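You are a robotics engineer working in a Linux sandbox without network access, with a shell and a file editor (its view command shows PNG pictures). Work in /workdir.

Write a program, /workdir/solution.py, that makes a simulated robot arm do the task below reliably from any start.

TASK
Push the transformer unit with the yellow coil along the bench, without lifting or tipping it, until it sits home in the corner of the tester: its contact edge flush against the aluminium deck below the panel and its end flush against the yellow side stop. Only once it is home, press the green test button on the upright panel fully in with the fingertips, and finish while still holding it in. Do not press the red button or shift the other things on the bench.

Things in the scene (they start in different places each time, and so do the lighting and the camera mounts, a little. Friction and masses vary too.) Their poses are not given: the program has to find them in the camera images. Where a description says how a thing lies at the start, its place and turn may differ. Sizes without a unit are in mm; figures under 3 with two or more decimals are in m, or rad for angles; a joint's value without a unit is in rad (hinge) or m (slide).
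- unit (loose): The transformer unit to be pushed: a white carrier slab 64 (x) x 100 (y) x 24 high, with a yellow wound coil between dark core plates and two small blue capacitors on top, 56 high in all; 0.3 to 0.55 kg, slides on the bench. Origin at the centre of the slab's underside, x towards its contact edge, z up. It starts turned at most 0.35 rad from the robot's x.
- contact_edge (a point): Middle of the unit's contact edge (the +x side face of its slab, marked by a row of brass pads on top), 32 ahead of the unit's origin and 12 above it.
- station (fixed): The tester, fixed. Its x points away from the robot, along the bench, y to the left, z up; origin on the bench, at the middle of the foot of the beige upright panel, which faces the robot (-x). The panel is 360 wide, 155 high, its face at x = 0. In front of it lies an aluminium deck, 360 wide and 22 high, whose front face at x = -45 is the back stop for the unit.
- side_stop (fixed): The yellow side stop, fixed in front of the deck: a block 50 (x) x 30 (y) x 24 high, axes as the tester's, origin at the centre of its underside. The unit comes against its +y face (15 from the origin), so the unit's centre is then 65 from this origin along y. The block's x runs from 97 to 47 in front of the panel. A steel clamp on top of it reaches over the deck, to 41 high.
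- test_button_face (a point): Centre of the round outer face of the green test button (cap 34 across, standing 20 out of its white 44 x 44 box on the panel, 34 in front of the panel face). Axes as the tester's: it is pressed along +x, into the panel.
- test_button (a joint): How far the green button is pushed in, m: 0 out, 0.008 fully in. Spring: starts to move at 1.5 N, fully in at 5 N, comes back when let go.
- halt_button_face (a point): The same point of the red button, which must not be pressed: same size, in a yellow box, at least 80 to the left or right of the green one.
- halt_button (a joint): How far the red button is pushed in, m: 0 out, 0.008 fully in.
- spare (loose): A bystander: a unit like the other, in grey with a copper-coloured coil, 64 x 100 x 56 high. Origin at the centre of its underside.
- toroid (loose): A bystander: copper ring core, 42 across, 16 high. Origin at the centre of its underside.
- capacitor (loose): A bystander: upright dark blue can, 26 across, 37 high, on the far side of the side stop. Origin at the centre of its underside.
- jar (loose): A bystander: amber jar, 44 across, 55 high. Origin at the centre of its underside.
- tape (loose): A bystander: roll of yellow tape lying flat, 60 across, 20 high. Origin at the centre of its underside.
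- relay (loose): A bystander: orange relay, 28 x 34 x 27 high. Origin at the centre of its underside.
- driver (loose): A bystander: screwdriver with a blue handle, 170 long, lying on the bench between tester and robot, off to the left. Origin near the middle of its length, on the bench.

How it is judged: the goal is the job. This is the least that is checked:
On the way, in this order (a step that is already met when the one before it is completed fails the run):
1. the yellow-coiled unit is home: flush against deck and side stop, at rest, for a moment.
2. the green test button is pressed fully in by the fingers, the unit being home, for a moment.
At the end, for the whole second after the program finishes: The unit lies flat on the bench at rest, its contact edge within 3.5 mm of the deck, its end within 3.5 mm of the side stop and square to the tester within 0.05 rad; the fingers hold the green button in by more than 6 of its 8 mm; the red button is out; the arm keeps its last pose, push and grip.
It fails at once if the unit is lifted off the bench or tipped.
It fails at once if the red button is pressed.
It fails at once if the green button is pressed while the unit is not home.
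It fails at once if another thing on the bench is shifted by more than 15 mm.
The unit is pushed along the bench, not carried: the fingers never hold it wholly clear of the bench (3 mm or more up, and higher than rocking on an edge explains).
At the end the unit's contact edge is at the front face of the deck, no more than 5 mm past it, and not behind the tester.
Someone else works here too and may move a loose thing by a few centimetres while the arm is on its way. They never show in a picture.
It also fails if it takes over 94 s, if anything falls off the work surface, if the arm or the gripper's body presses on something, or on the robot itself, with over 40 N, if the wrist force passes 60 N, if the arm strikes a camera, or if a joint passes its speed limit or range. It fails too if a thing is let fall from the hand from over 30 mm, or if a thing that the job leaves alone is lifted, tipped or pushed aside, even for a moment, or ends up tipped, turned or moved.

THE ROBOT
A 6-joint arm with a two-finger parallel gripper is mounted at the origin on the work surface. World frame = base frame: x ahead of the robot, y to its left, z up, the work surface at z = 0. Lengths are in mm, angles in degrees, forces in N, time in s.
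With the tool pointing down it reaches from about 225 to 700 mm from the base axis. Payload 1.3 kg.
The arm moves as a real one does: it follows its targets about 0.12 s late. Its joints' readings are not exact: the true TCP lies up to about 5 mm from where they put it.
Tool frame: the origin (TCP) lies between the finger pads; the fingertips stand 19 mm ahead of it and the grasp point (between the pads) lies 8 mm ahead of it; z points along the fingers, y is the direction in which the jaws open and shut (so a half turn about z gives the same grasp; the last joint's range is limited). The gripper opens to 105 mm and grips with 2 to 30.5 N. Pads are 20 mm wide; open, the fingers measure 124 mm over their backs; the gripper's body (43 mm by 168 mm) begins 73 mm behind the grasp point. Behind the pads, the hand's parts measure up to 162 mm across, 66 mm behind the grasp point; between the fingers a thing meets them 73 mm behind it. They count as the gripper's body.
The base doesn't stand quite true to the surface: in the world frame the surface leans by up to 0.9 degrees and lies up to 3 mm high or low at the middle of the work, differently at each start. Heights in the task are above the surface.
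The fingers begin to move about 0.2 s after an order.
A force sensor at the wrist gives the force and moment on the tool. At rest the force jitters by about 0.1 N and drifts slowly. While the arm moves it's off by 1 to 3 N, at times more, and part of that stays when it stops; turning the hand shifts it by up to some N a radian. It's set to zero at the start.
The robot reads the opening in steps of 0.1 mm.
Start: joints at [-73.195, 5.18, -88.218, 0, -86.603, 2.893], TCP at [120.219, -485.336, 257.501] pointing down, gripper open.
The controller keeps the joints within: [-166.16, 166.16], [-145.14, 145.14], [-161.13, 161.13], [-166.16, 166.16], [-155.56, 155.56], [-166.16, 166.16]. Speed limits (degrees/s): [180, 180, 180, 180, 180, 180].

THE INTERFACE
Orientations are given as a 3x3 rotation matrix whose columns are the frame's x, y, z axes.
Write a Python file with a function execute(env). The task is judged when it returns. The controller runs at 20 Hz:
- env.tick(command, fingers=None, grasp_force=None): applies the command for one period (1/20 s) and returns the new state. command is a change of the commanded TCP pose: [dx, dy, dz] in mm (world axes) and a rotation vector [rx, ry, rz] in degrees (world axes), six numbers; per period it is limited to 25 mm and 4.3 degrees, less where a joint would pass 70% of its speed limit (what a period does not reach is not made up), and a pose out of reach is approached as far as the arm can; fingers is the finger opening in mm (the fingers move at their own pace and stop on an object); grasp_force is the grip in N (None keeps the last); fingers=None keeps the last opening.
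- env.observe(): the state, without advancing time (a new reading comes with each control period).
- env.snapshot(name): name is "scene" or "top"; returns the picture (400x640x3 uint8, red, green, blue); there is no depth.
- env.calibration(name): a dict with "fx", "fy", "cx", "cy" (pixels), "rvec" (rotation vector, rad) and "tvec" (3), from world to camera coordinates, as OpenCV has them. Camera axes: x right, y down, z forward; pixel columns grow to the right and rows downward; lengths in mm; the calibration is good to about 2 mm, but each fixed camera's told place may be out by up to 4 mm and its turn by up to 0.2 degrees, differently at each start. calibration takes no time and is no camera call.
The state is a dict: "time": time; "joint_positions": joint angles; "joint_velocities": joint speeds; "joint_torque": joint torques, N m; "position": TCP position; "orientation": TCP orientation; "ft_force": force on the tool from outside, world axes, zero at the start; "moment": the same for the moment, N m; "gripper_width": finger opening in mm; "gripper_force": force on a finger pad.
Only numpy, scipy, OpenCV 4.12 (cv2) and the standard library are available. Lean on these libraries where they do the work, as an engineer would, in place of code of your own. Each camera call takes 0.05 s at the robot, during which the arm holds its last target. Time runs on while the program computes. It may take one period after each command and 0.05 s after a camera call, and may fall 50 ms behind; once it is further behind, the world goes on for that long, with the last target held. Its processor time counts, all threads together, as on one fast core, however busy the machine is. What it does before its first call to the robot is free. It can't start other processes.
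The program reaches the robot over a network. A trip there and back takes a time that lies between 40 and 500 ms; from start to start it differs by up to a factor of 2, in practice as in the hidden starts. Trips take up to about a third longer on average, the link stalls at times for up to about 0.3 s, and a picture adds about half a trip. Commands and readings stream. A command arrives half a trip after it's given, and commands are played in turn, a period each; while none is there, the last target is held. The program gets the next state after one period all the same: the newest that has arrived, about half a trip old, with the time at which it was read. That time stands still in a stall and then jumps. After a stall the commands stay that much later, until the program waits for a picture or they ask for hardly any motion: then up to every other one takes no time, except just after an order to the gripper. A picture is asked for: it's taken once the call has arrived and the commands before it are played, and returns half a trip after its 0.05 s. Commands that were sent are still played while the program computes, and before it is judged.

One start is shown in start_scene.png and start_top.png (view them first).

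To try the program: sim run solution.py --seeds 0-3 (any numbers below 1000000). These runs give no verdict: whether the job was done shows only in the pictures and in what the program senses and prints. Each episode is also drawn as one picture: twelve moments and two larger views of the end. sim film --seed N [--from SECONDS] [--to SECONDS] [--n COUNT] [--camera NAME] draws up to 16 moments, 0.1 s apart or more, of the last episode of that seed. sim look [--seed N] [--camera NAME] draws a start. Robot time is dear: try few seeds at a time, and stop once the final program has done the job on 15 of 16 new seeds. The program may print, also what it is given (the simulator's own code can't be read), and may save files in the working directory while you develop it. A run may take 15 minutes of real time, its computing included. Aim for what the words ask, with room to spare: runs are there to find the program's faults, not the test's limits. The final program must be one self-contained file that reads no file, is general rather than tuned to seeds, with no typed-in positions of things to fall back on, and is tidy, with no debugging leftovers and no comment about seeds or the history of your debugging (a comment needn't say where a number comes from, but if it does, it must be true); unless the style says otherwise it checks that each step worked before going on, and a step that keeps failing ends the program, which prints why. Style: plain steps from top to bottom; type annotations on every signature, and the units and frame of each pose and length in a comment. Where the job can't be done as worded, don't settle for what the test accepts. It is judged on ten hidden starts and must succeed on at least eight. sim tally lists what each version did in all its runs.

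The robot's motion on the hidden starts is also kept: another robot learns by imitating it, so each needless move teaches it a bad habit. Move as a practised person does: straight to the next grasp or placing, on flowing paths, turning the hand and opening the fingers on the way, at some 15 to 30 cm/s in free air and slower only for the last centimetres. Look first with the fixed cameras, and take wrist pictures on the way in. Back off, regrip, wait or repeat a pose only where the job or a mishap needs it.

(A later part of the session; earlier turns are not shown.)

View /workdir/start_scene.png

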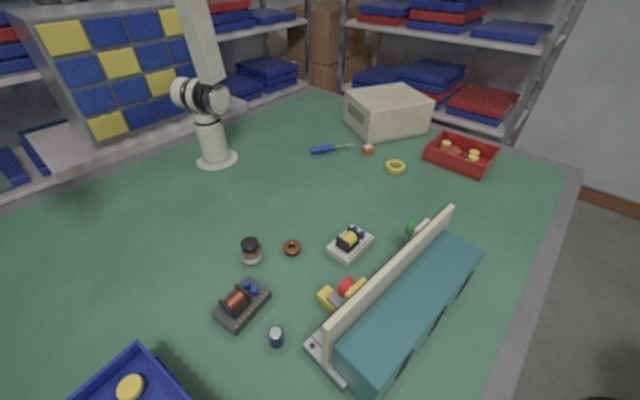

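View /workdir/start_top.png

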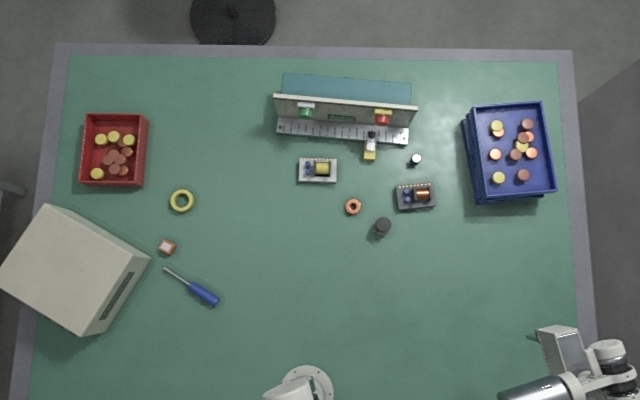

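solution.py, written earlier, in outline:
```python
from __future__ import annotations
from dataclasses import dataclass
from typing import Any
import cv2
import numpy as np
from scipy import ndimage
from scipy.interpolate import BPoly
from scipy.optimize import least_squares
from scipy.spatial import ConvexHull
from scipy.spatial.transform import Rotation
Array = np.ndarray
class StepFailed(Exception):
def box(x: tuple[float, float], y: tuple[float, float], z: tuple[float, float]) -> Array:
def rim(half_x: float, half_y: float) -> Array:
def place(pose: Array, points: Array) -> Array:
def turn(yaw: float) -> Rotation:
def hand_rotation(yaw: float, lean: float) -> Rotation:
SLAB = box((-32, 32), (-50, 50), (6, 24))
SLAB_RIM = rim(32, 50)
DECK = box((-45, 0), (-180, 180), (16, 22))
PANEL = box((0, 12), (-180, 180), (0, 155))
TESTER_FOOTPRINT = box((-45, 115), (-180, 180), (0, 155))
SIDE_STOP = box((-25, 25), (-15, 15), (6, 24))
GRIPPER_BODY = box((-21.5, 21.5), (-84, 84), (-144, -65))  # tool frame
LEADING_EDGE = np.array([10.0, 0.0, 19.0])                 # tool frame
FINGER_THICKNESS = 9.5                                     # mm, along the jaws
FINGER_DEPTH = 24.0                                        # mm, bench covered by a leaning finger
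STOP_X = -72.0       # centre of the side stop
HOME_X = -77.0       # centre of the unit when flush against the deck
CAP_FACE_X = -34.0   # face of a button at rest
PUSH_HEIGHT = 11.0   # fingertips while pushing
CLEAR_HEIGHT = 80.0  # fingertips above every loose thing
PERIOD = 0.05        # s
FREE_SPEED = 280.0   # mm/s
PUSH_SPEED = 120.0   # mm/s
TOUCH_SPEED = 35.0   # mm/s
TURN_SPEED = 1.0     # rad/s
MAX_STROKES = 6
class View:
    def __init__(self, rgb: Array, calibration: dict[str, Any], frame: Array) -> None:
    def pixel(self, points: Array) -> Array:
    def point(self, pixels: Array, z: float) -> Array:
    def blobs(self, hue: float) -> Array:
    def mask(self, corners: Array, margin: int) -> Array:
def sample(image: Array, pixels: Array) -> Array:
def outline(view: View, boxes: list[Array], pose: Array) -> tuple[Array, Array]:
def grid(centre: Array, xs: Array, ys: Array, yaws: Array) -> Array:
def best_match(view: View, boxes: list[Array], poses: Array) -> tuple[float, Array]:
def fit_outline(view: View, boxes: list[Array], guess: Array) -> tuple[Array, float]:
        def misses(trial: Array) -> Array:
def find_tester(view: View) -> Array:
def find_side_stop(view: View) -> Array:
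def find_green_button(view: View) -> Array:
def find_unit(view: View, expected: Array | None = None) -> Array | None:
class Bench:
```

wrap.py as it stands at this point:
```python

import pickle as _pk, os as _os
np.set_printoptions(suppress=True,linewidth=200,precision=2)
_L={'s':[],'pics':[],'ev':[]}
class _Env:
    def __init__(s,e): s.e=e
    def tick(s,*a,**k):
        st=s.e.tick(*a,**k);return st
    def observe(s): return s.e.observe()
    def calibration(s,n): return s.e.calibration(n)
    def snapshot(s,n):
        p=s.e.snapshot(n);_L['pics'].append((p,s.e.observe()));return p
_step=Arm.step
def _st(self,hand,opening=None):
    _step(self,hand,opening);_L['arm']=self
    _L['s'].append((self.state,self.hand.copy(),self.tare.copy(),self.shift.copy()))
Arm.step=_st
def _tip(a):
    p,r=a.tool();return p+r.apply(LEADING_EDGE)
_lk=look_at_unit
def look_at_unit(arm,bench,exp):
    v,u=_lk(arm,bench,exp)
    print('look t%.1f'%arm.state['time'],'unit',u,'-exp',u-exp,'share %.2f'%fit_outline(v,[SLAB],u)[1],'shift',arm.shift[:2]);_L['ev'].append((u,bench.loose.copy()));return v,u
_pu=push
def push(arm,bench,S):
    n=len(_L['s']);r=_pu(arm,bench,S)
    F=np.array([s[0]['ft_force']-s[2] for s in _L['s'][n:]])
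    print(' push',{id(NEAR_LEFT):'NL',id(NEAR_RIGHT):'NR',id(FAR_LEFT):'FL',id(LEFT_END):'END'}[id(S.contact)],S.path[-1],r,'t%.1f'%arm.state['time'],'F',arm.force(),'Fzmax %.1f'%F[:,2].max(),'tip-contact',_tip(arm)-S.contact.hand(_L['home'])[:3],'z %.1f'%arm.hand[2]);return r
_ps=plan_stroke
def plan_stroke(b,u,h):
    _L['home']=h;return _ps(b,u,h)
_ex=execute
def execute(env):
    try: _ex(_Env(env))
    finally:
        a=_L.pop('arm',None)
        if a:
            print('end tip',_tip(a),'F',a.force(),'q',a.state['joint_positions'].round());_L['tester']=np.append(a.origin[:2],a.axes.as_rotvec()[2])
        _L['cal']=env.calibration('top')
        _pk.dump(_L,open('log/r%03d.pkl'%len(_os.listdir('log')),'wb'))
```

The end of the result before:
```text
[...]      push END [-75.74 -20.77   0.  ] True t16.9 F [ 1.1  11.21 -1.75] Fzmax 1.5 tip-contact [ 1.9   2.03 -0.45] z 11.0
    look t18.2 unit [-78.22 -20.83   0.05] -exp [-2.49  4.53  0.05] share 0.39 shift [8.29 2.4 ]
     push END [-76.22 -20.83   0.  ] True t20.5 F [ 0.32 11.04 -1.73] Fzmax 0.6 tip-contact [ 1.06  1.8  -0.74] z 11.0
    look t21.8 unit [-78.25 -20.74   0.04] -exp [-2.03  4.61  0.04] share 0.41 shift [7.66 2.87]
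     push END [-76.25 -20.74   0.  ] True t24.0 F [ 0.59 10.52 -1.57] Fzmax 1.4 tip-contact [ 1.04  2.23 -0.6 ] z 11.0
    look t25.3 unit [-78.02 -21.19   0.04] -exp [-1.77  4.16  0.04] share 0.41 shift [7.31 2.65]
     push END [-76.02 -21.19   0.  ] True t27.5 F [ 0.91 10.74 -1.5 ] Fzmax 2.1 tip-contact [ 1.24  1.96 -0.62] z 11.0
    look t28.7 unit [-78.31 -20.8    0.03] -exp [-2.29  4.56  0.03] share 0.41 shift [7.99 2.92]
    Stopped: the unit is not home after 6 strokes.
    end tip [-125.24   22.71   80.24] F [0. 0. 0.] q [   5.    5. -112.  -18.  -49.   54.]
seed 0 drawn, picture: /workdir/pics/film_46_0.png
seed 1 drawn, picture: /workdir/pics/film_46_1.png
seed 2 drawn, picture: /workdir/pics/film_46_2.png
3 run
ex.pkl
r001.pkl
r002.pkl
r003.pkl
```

```bash
cd /workdir; cat > s.py <<'E'
from solution import *
import pickle,sys
rows=[]
for a in sys.argv[1:]:
    k,idx=a.split(':');L=pickle.load(open('log/r%03d.pkl'%int(k),'rb'))
    for i in idx.split(','):
        i=int(i)%len(L['pics']);v=View(L['pics'][i][0],L['cal'],L['tester']);u=L['ev'][i-1][0]
        X,Y=np.meshgrid(np.arange(75,-85,-1/3)+u[0],np.arange(100,-110,-1/3)+u[1],indexing='ij')
        im=cv2.remap(L['pics'][i][0][...,::-1],v.pixel(np.dstack([X,Y,0*X+24])).astype('f4'),None,2)
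        f=lambda p:tuple(int(round(c)) for c in((Y[0,0]-p[1])*3,(X[0,0]-p[0])*3))
        for p in place(u,SLAB_RIM): cv2.circle(im,f(p),2,(0,0,255),-1)
        for p in place(L['home'],SLAB_RIM): cv2.circle(im,f(p),1,(255,0,0),-1)
        cv2.putText(im,'%s:%d'%(k,i),(5,20),0,.7,(0,0,255),2);rows.append(im[:480,:630])
while len(rows)%3: rows.append(rows[0]*0)
cv2.imwrite('a.png',np.vstack([np.hstack(rows[i:i+3]) for i in range(0,len(rows),3)]))
E
python3 s.py 1:1,2,3 2:1,2,3 3:2,3,6
cat > tr.py <<'E'
from solution import *
import pickle,sys
np.set_printoptions(suppress=True,linewidth=200,precision=1)
L=pickle.load(open('log/r%03d.pkl'%int(sys.argv[1]),'rb'));T=L['tester'];A=turn(T[2]).inv()
for s,h,tare,sh in L['s'][::int(sys.argv[4])]:
    if float(sys.argv[2])<=s['time']<=float(sys.argv[3]):
        tip=A.apply(s['position']+s['orientation']@LEADING_EDGE-[T[0],T[1],0])+sh
        print('%.2f'%s['time'],h[:3],np.degrees(h[3:]),tip,A.apply(s['ft_force']-tare),round(s['gripper_width']),s['joint_positions'].round())
E
python3 tr.py 1 4 10 2;  python3 tr.py 2 15 20 2
```

View /workdir/a.png

View /workdir/pics/film_46_1.png

```text
4.35 [-187.   326.8   79.8] [-23.7  20. ] [-187.   325.9   81.5] [-0.   0.2  0.1] 73 [  44.   -4. -122.  -22.  -55.   75.]
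4.46 [-185.5  325.    75.2] [-23.7  20. ] [-187.   326.1   81.4] [-0.1  0.1  0. ] 73 [  44.   -4. -122.  -22.  -55.   75.]
4.56 [-181.8  320.7   62.2] [-23.7  20. ] [-186.9  326.2   81.3] [-0.   0.1  0.1] 73 [  44.   -4. -122.  -22.  -55.   75.]
4.67 [-179.3  317.7   46.1] [-23.7  20. ] [-185.8  327.    80.1] [ 0.1 -0.3 -0.1] 73 [  44.   -4. -122.  -22.  -55.   75.]
4.75 [-179.   317.3   31.8] [-23.7  20. ] [-182.6  326.7   76.6] [0.5 0.6 1.5] 73 [  43.   -3. -122.  -22.  -54.   75.]
4.86 [-179.   317.3   21.3] [-23.7  20. ] [-178.9  322.5   62.5] [0.6 0.7 0.5] 73 [  43.   -2. -122.  -23.  -52.   75.]
4.97 [-178.5  317.    14.5] [-23.7  20. ] [-177.5  319.4   45.1] [-0.4 -1.4  0.5] 73 [  42.    0. -123.  -24.  -49.   76.]
5.05 [-176.2  315.4   11.4] [-23.7  20. ] [-177.5  318.8   33.5] [-1.1 -0.1 -0.3] 73 [  42.    1. -123.  -24.  -48.   77.]
5.17 [-172.3  312.8   11. ] [-23.7  20. ] [-177.9  318.    21.5] [-0.3 -0.2  0.3] 73 [  42.    3. -124.  -25.  -46.   77.]
5.26 [-168.2  309.9   11. ] [-23.7  20. ] [-177.4  316.9   15.8] [-0.2  0.9 -1.4] 73 [  42.    3. -124.  -25.  -46.   78.]
5.36 [-164.9  305.5   11. ] [-23.8  20. ] [-175.6  314.1   12.3] [-0.1 -0.6  0.1] 73 [  41.    4. -124.  -25.  -45.   78.]
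5.47 [-162.6  298.2   11. ] [-24.1  20. ] [-172.7  309.8   10.5] [-0.3  0.  -0.1] 73 [  41.    4. -124.  -25.  -45.   77.]
5.56 [-160.4  288.7   11. ] [-24.4  20. ] [-168.5  307.2   11. ] [ 1.   0.7 -0.2] 73 [  40.    4. -123.  -25.  -45.   76.]
5.65 [-157.8  277.6   11. ] [-24.9  20. ] [-165.1  303.    11.4] [ 0.6  1.2 -1.2] 73 [  39.    4. -123.  -25.  -44.   76.]
5.75 [-155.1  266.    11. ] [-25.3  20. ] [-161.6  296.2   11.3] [-0.6  2.9 -0.9] 73 [  38.    4. -123.  -25.  -44.   75.]
5.84 [-152.4  254.3   11. ] [-25.8  20. ] [-158.9  287.6   11.5] [ 0.3  1.3 -0.7] 73 [  37.    4. -124.  -25.  -44.   74.]
5.96 [-149.6  242.6   11. ] [-26.2  20. ] [-156.4  274.2   11.7] [-1.2  0.8 -1.7] 73 [  35.    3. -124.  -25.  -43.   73.]
6.06 [-146.9  230.9   11. ] [-26.7  20. ] [-153.9  262.3   12. ] [0.2 0.1 0.5] 73 [  34.    3. -125.  -24.  -43.   72.]
6.15 [-144.2  219.3   11. ] [-27.1  20. ] [-151.6  251.5   12.2] [ 0.4  1.2 -1. ] 73 [  32.    3. -125.  -24.  -43.   70.]
6.26 [-141.5  207.6   11. ] [-27.6  20. ] [-148.7  238.8   12.3] [0.3 1.6 0.3] 73 [  30.    2. -125.  -24.  -42.   69.]
6.36 [-138.7  195.9   11. ] [-28.  20.] [-146.   227.2   12.3] [-0.5  1.4 -1.3] 73 [  29.    2. -126.  -24.  -42.   68.]
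6.45 [-136.   184.2   11. ] [-28.4  20. ] [-143.5  216.5   12.4] [ 0.5  0.7 -1.5] 73 [  27.    2. -126.  -24.  -42.   67.]
6.57 [-133.3  172.5   11. ] [-28.9  20. ] [-140.4  202.9   12.4] [-0.8  1.5 -0.6] 73 [  25.    2. -126.  -23.  -41.   65.]
6.66 [-130.6  160.8   11. ] [-29.3  20. ] [-137.9  192.2   12.3] [-0.6  0.1 -1. ] 73 [  24.    2. -126.  -23.  -41.   64.]
6.76 [-127.8  149.1   11. ] [-29.8  20. ] [-135.3  180.5   12.2] [0.3 0.6 0. ] 73 [  22.    2. -126.  -23.  -41.   62.]
6.86 [-125.1  137.5   11. ] [-30.2  20. ] [-133.1  168.6   12.1] [ 0.2  2.1 -0.5] 73 [  21.    2. -126.  -22.  -40.   61.]
6.92 [-122.4  125.8   11. ] [-30.7  20. ] [-131.8  160.7   12. ] [-1.6  1.7 -0. ] 73 [  20.    2. -126.  -22.  -40.   60.]
7.03 [-119.6  114.1   11. ] [-31.1  20. ] [-129.3  149.    12.6] [-0.5  0.6 -0.5] 73 [  18.    2. -126.  -22.  -40.   59.]
7.16 [-116.9  102.4   11. ] [-31.6  20. ] [-124.7  133.7   13.2] [-0.7  2.7 -0.6] 73 [  16.    2. -125.  -21.  -39.   57.]
7.26 [-114.2   90.7   11. ] [-32.  20.] [-121.6  122.1   13. ] [-0.4  0.1 -0.7] 73 [  14.    2. -125.  -21.  -39.   55.]
7.35 [-111.4   79.    11. ] [-32.5  20. ] [-118.9  111.4   12.9] [-1.6  0.5  0.4] 73 [  13.    3. -124.  -21.  -39.   54.]
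7.44 [-108.7   67.4   11. ] [-32.9  20. ] [-116.3  100.7   12.8] [-0.1  1.5  1.1] 73 [  11.    3. -124.  -20.  -38.   53.]
7.54 [-106.    55.8   11. ] [-33.4  20. ] [-113.5   89.    12.7] [-1.2  0.9  0.8] 73 [   9.    4. -124.  -20.  -38.   51.]
7.66 [-103.6   45.3   11. ] [-33.8  20. ] [-110.3   75.4   12.7] [-1.1 -0.1  1. ] 73 [   8.    4. -123.  -19.  -38.   50.]
7.75 [-101.5   36.6   11. ] [-34.1  20. ] [-107.9   64.7   12.6] [-0.9 -0.3  1.7] 73 [   6.    5. -122.  -19.  -38.   49.]
7.85 [-99.9  29.8  11. ] [-34.4  20. ] [-105.3   53.4   12.5] [-1.1  1.9  0.3] 73 [   5.    5. -122.  -18.  -37.   47.]
7.94 [-98.7  24.6  11. ] [-34.6  20. ] [-103.1   43.9   12.5] [0.4 0.4 1.9] 73 [   4.    6. -121.  -18.  -37.   46.]
8.05 [-97.8  20.8  11. ] [-34.7  20. ] [-101.    34.8   12.4] [-0.8  1.7 -0.1] 73 [   2.    6. -121.  -18.  -37.   45.]
8.16 [-97.   17.4  11. ] [-34.8  20. ] [-99.4  27.7  12.4] [0.6 0.6 0.5] 73 [   1.    7. -120.  -18.  -37.   44.]
8.26 [-96.3  14.4  11. ] [-34.9  20. ] [-98.3  23.   12.3] [-0.5  0.8  0.6] 73 [   1.    7. -120.  -17.  -37.   44.]
8.35 [-96.   13.1  11. ] [-35.  20.] [-97.5  19.6  12.4] [-0.5  1.1  0.7] 73 [   0.    7. -119.  -17.  -37.   43.]
8.45 [-96.  13.  11.] [-35.  20.] [-96.8  16.3  12.3] [0.3 1.  0.4] 73 [   0.    8. -119.  -17.  -37.   43.]
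8.56 [-94.6  13.   11. ] [-35.  20.] [-96.1  13.5  12.3] [-0.3  1.1  0.5] 73 [  -0.    8. -119.  -17.  -37.   43.]
8.66 [-93.2  13.   11. ] [-35.  20.] [-95.9  12.5  12.3] [-0.4  1.   0.6] 73 [  -0.    8. -119.  -17.  -37.   43.]
8.74 [-91.9  13.   11. ] [-35.  20.] [-95.7  12.4  12.3] [-1.   0.5  0.9] 73 [  -0.    8. -119.  -17.  -37.   43.]
8.86 [-90.7  13.   11. ] [-35.  20.] [-94.7  12.1  11.9] [-3.3 -0.5  2.6] 73 [  -0.    8. -119.  -17.  -37.   43.]
8.96 [-89.8  13.   11. ] [-35.  20.] [-93.8  11.9  11.7] [-4.8 -0.5  2.8] 73 [  -0.    8. -118.  -17.  -37.   43.]
9.05 [-89.  13.  11.] [-35.  20.] [-93.   11.8  11.4] [-5.2 -0.9  2.7] 73 [  -0.    8. -118.  -17.  -37.   43.]
9.16 [-88.4  13.   11. ] [-35.  20.] [-92.2  11.6  11.1] [-6.1 -0.9  3.3] 73 [  -0.    9. -118.  -17.  -37.   43.]
9.25 [-87.8  13.   11. ] [-35.  20.] [-91.6  11.6  10.9] [-6.4 -0.9  3.6] 73 [  -0.    9. -118.  -17.  -37.   43.]
9.36 [-87.2  13.   11. ] [-35.  20.] [-91.1  11.5  10.7] [-7.1 -1.   3.5] 73 [  -0.    9. -118.  -17.  -37.   43.]
9.46 [-86.7  13.   11. ] [-35.  20.] [-90.6  11.4  10.6] [-7.5 -0.9  3.4] 73 [  -0.    9. -118.  -17.  -37.   43.]
9.56 [-86.3  13.   11. ] [-35.  20.] [-90.3  11.3  10.5] [-8.5 -0.8  5. ] 73 [  -0.    9. -118.  -17.  -37.   43.]
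9.64 [-86.7  13.4  11.3] [-35.  20.] [-90.   11.3  10.3] [-8.2 -1.2  4. ] 73 [  -0.    9. -118.  -17.  -37.   43.]
9.76 [-88.8  15.5  11.3] [-35.  20.] [-89.6  11.2  10.3] [-8.6 -1.1  4.6] 73 [  -0.    9. -117.  -17.  -37.   43.]
9.82 [-92.2  18.9  13. ] [-35.  20.] [-89.5  11.2  10.2] [-8.3 -1.1  4.1] 73 [  -0.    9. -117.  -17.  -37.   43.]
9.97 [-94.1  20.8  23.1] [-35.  20.] [-89.5  11.3  10.2] [-7.1 -1.8  2.2] 73 [  -0.    9. -117.  -17.  -37.   43.]
15.03 [-90.3   7.9  11. ] [-35.  20.] [-93.9  13.3   9.5] [-8.7 10.   1.3] 73 [  22.   16. -110.  -24.  -47.   77.]
15.12 [-90.2   7.8  11. ] [-35.  20.] [-93.6  13.3   9.5] [-9.8 10.8  1.9] 73 [  22.   16. -110.  -24.  -47.   77.]
15.24 [-91.3   8.9  11. ] [-35.  20.] [-93.4  13.2   9.5] [-9.8 11.9  1.7] 73 [  22.   16. -110.  -24.  -47.   77.]
15.33 [-94.4  11.9  11.4] [-35.  20.] [-93.4  13.2   9.5] [-10.2  11.9   2. ] 73 [  22.   16. -110.  -24.  -47.   77.]
15.43 [-97.3  14.8  16.8] [-35.  20.] [-93.4  13.2   9.5] [-10.1  11.7   2. ] 73 [  22.   16. -110.  -24.  -47.   77.]
15.53 [-98.1  15.7  31.2] [-35.  20.] [-93.7  13.6   9.6] [-3.3  5.5 -1.5] 73 [  22.   16. -110.  -24.  -47.   77.]
15.63 [-99.3  16.7  49.1] [-35.  20.] [-96.   13.6  12.1] [-0.1  2.4 -2.7] 73 [  23.   16. -110.  -24.  -47.   78.]
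15.72 [-104.5   20.8   66.6] [-35.  20.] [-98.2  13.2  21.9] [ 1.5  1.2 -0.6] 73 [  23.   15. -110.  -24.  -49.   77.]
15.83 [-109.8   25.1   77.7] [-35.  20.] [-100.3   13.1   39.7] [ 1.3  0.7 -0.1] 73 [  23.   13. -110.  -23.  -51.   76.]
15.94 [-111.1   26.    80. ] [-35.  20.] [-103.7   16.6   59.3] [ 0.3  0.3 -0.1] 73 [  23.   11. -109.  -23.  -53.   76.]
16.03 [-111.1   26.    80. ] [-35.  20.] [-107.9   21.    72.1] [0.7 0.1 1. ] 73 [  24.    9. -109.  -22.  -55.   76.]
16.40 [-111.2   25.8   79.7] [-35.  20.] [-111.7   25.1   79.2] [-0.5 -0.1  0.2] 73 [  25.    8. -109.  -22.  -56.   76.]
16.50 [-109.9   25.2   74.9] [-35.  20.] [-111.5   25.4   79.5] [-0.   0.2  0. ] 73 [  25.    8. -109.  -22.  -56.   76.]
16.58 [-106.6   23.7   61.1] [-35.1  20. ] [-111.5   25.5   79.6] [-0.1  0.2  0. ] 73 [  25.    8. -109.  -22.  -56.   76.]
16.70 [-104.6   22.7   44.8] [-35.2  20. ] [-110.2   26.5   79.6] [-0.7  0.7  0.8] 73 [  25.    8. -109.  -22.  -55.   76.]
16.80 [-104.4   22.6   30.6] [-35.2  20. ] [-106.4   27.2   72.1] [0.3 0.8 0.8] 73 [  25.    9. -109.  -22.  -54.   76.]
16.90 [-104.4   22.6   20.5] [-35.2  20. ] [-102.7   26.4   57.3] [1.6 0.5 0.2] 73 [  24.   11. -109.  -23.  -52.   77.]
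17.00 [-103.9   22.2   14. ] [-35.2  20. ] [-101.9   25.6   41.5] [-0.1 -0.  -0.1] 73 [  24.   12. -110.  -23.  -51.   78.]
17.11 [-101.8   20.    11.3] [-35.2  20. ] [-102.9   24.5   27. ] [-0.1  0.7  1.6] 73 [  24.   14. -110.  -24.  -49.   79.]
17.20 [-98.4  16.6  11. ] [-35.2  20. ] [-103.4   23.6   18.5] [ 0.2 -0.2 -0.6] 73 [  24.   15. -111.  -24.  -48.   79.]
17.30 [-95.   13.2  11. ] [-35.1  20. ] [-102.5   21.6   13.3] [-0.8  0.6 -0. ] 73 [  24.   15. -111.  -25.  -48.   79.]
17.38 [-92.9  11.   11. ] [-35.  20.] [-101.5   18.3   10.7] [-0.2 -0.1 -0.6] 73 [  23.   15. -111.  -25.  -47.   79.]
17.50 [-92.5  10.6  11. ] [-35.  20.] [-98.3  13.5   9.6] [-0.2  0.5 -0.2] 73 [  23.   16. -110.  -25.  -47.   78.]
17.60 [-91.9  10.2  11. ] [-35.  20.] [-95.2  12.9   9.9] [-2.1  7.4 -2.8] 73 [  22.   16. -110.  -24.  -47.   78.]
17.71 [-90.7   9.5  11. ] [-35.  20.] [-93.9  13.1  10.1] [-2.5  7.5 -2.3] 73 [  22.   16. -110.  -24.  -47.   77.]
17.81 [-89.7   8.9  11. ] [-35.  20.] [-93.5  13.1  10.1] [-2.4  8.1 -2.1] 73 [  22.   16. -110.  -24.  -47.   77.]
17.91 [-88.6   8.4  11. ] [-35.  20.] [-92.9  13.1   9.9] [-5.1  9.8 -1.4] 73 [  22.   16. -110.  -24.  -47.   77.]
18.01 [-87.9   8.   11. ] [-35.  20.] [-92.6  13.1   9.5] [-8.5 10.3  1.1] 73 [  22.   16. -110.  -24.  -47.   77.]
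18.10 [-87.6   7.6  11. ] [-35.  20.] [-92.   13.    9.5] [-9.5 10.7  1.6] 73 [  22.   16. -110.  -24.  -47.   77.]
18.20 [-88.   8.  11.] [-35.  20.] [-91.3  13.    9.5] [-10.   11.1   1.6] 73 [  22.   16. -110.  -24.  -47.   77.]
18.30 [-90.1  10.1  11. ] [-35.  20.] [-91.1  12.9   9.4] [-10.4  11.7   2.2] 73 [  22.   17. -109.  -24.  -47.   77.]
18.38 [-93.5  13.5  13. ] [-35.  20.] [-91.   12.9   9.4] [-10.5  11.8   2.2] 73 [  22.   17. -109.  -24.  -47.   77.]
18.51 [-95.4  15.3  23.1] [-35.  20.] [-91.1  13.1   9.5] [-6.7  7.8  0.3] 73 [  22.   17. -109.  -24.  -47.   77.]
18.61 [-95.9  15.8  40.1] [-35.  20.] [-91.4  13.4   9.6] [-2.4  5.2 -1.6] 73 [  22.   17. -109.  -24.  -47.   77.]
18.71 [-99.4  18.2  57.9] [-35.  20.] [-93.6  13.3  12.1] [-0.5  3.5 -2.7] 73 [  22.   16. -110.  -24.  -47.   77.]
18.81 [-106.9   23.2   73.1] [-35.  20.] [-96.   13.   23.2] [ 0.6  2.9 -0.1] 73 [  23.   15. -110.  -24.  -49.   77.]
18.90 [-110.8   25.8   79.5] [-35.  20.] [-97.8  12.8  38.3] [ 0.4  0.5 -0.1] 73 [  23.   13. -109.  -23.  -51.   76.]
19.00 [-111.1   26.    80. ] [-35.  20.] [-101.2   15.6   56.5] [-0.2 -1.4 -0.3] 73 [  23.   11. -109.  -23.  -53.   76.]
19.10 [-111.1   26.    80. ] [-35.  20.] [-106.2   20.8   71.9] [-0.7 -0.2  0.8] 73 [  24.    9. -109.  -22.  -55.   76.]
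19.48 [-110.1   26.2   78.4] [-34.9  20. ] [-109.8   26.3   80.5] [-0.1  0.1  0.1] 73 [  25.    8. -109.  -22.  -56.   76.]
19.58 [-108.4   24.5   68.8] [-34.5  20. ] [-109.9   26.4   80.5] [0.1 0.2 0.2] 73 [  25.    8. -109.  -22.  -56.   76.]
19.68 [-106.4   22.6   52.6] [-34.  20.] [-109.5   26.9   79.9] [-0.   0.4 -0. ] 73 [  25.    8. -109.  -22.  -55.   76.]
19.78 [-105.9   22.    37.1] [-33.9  20. ] [-107.4   27.4   74.4] [0.  0.2 0.8] 73 [  25.    9. -110.  -22.  -54.   76.]
19.87 [-105.8   22.    24.8] [-33.9  20. ] [-106.2   25.6   62. ] [-1.  -1.6 -0.8] 73 [  24.   10. -110.  -23.  -53.   76.]
19.98 [-105.8   21.9   16.7] [-33.9  20. ] [-105.9   23.9   44. ] [ 0.2 -1.   0.1] 73 [  24.   11. -111.  -23.  -51.   76.]
```

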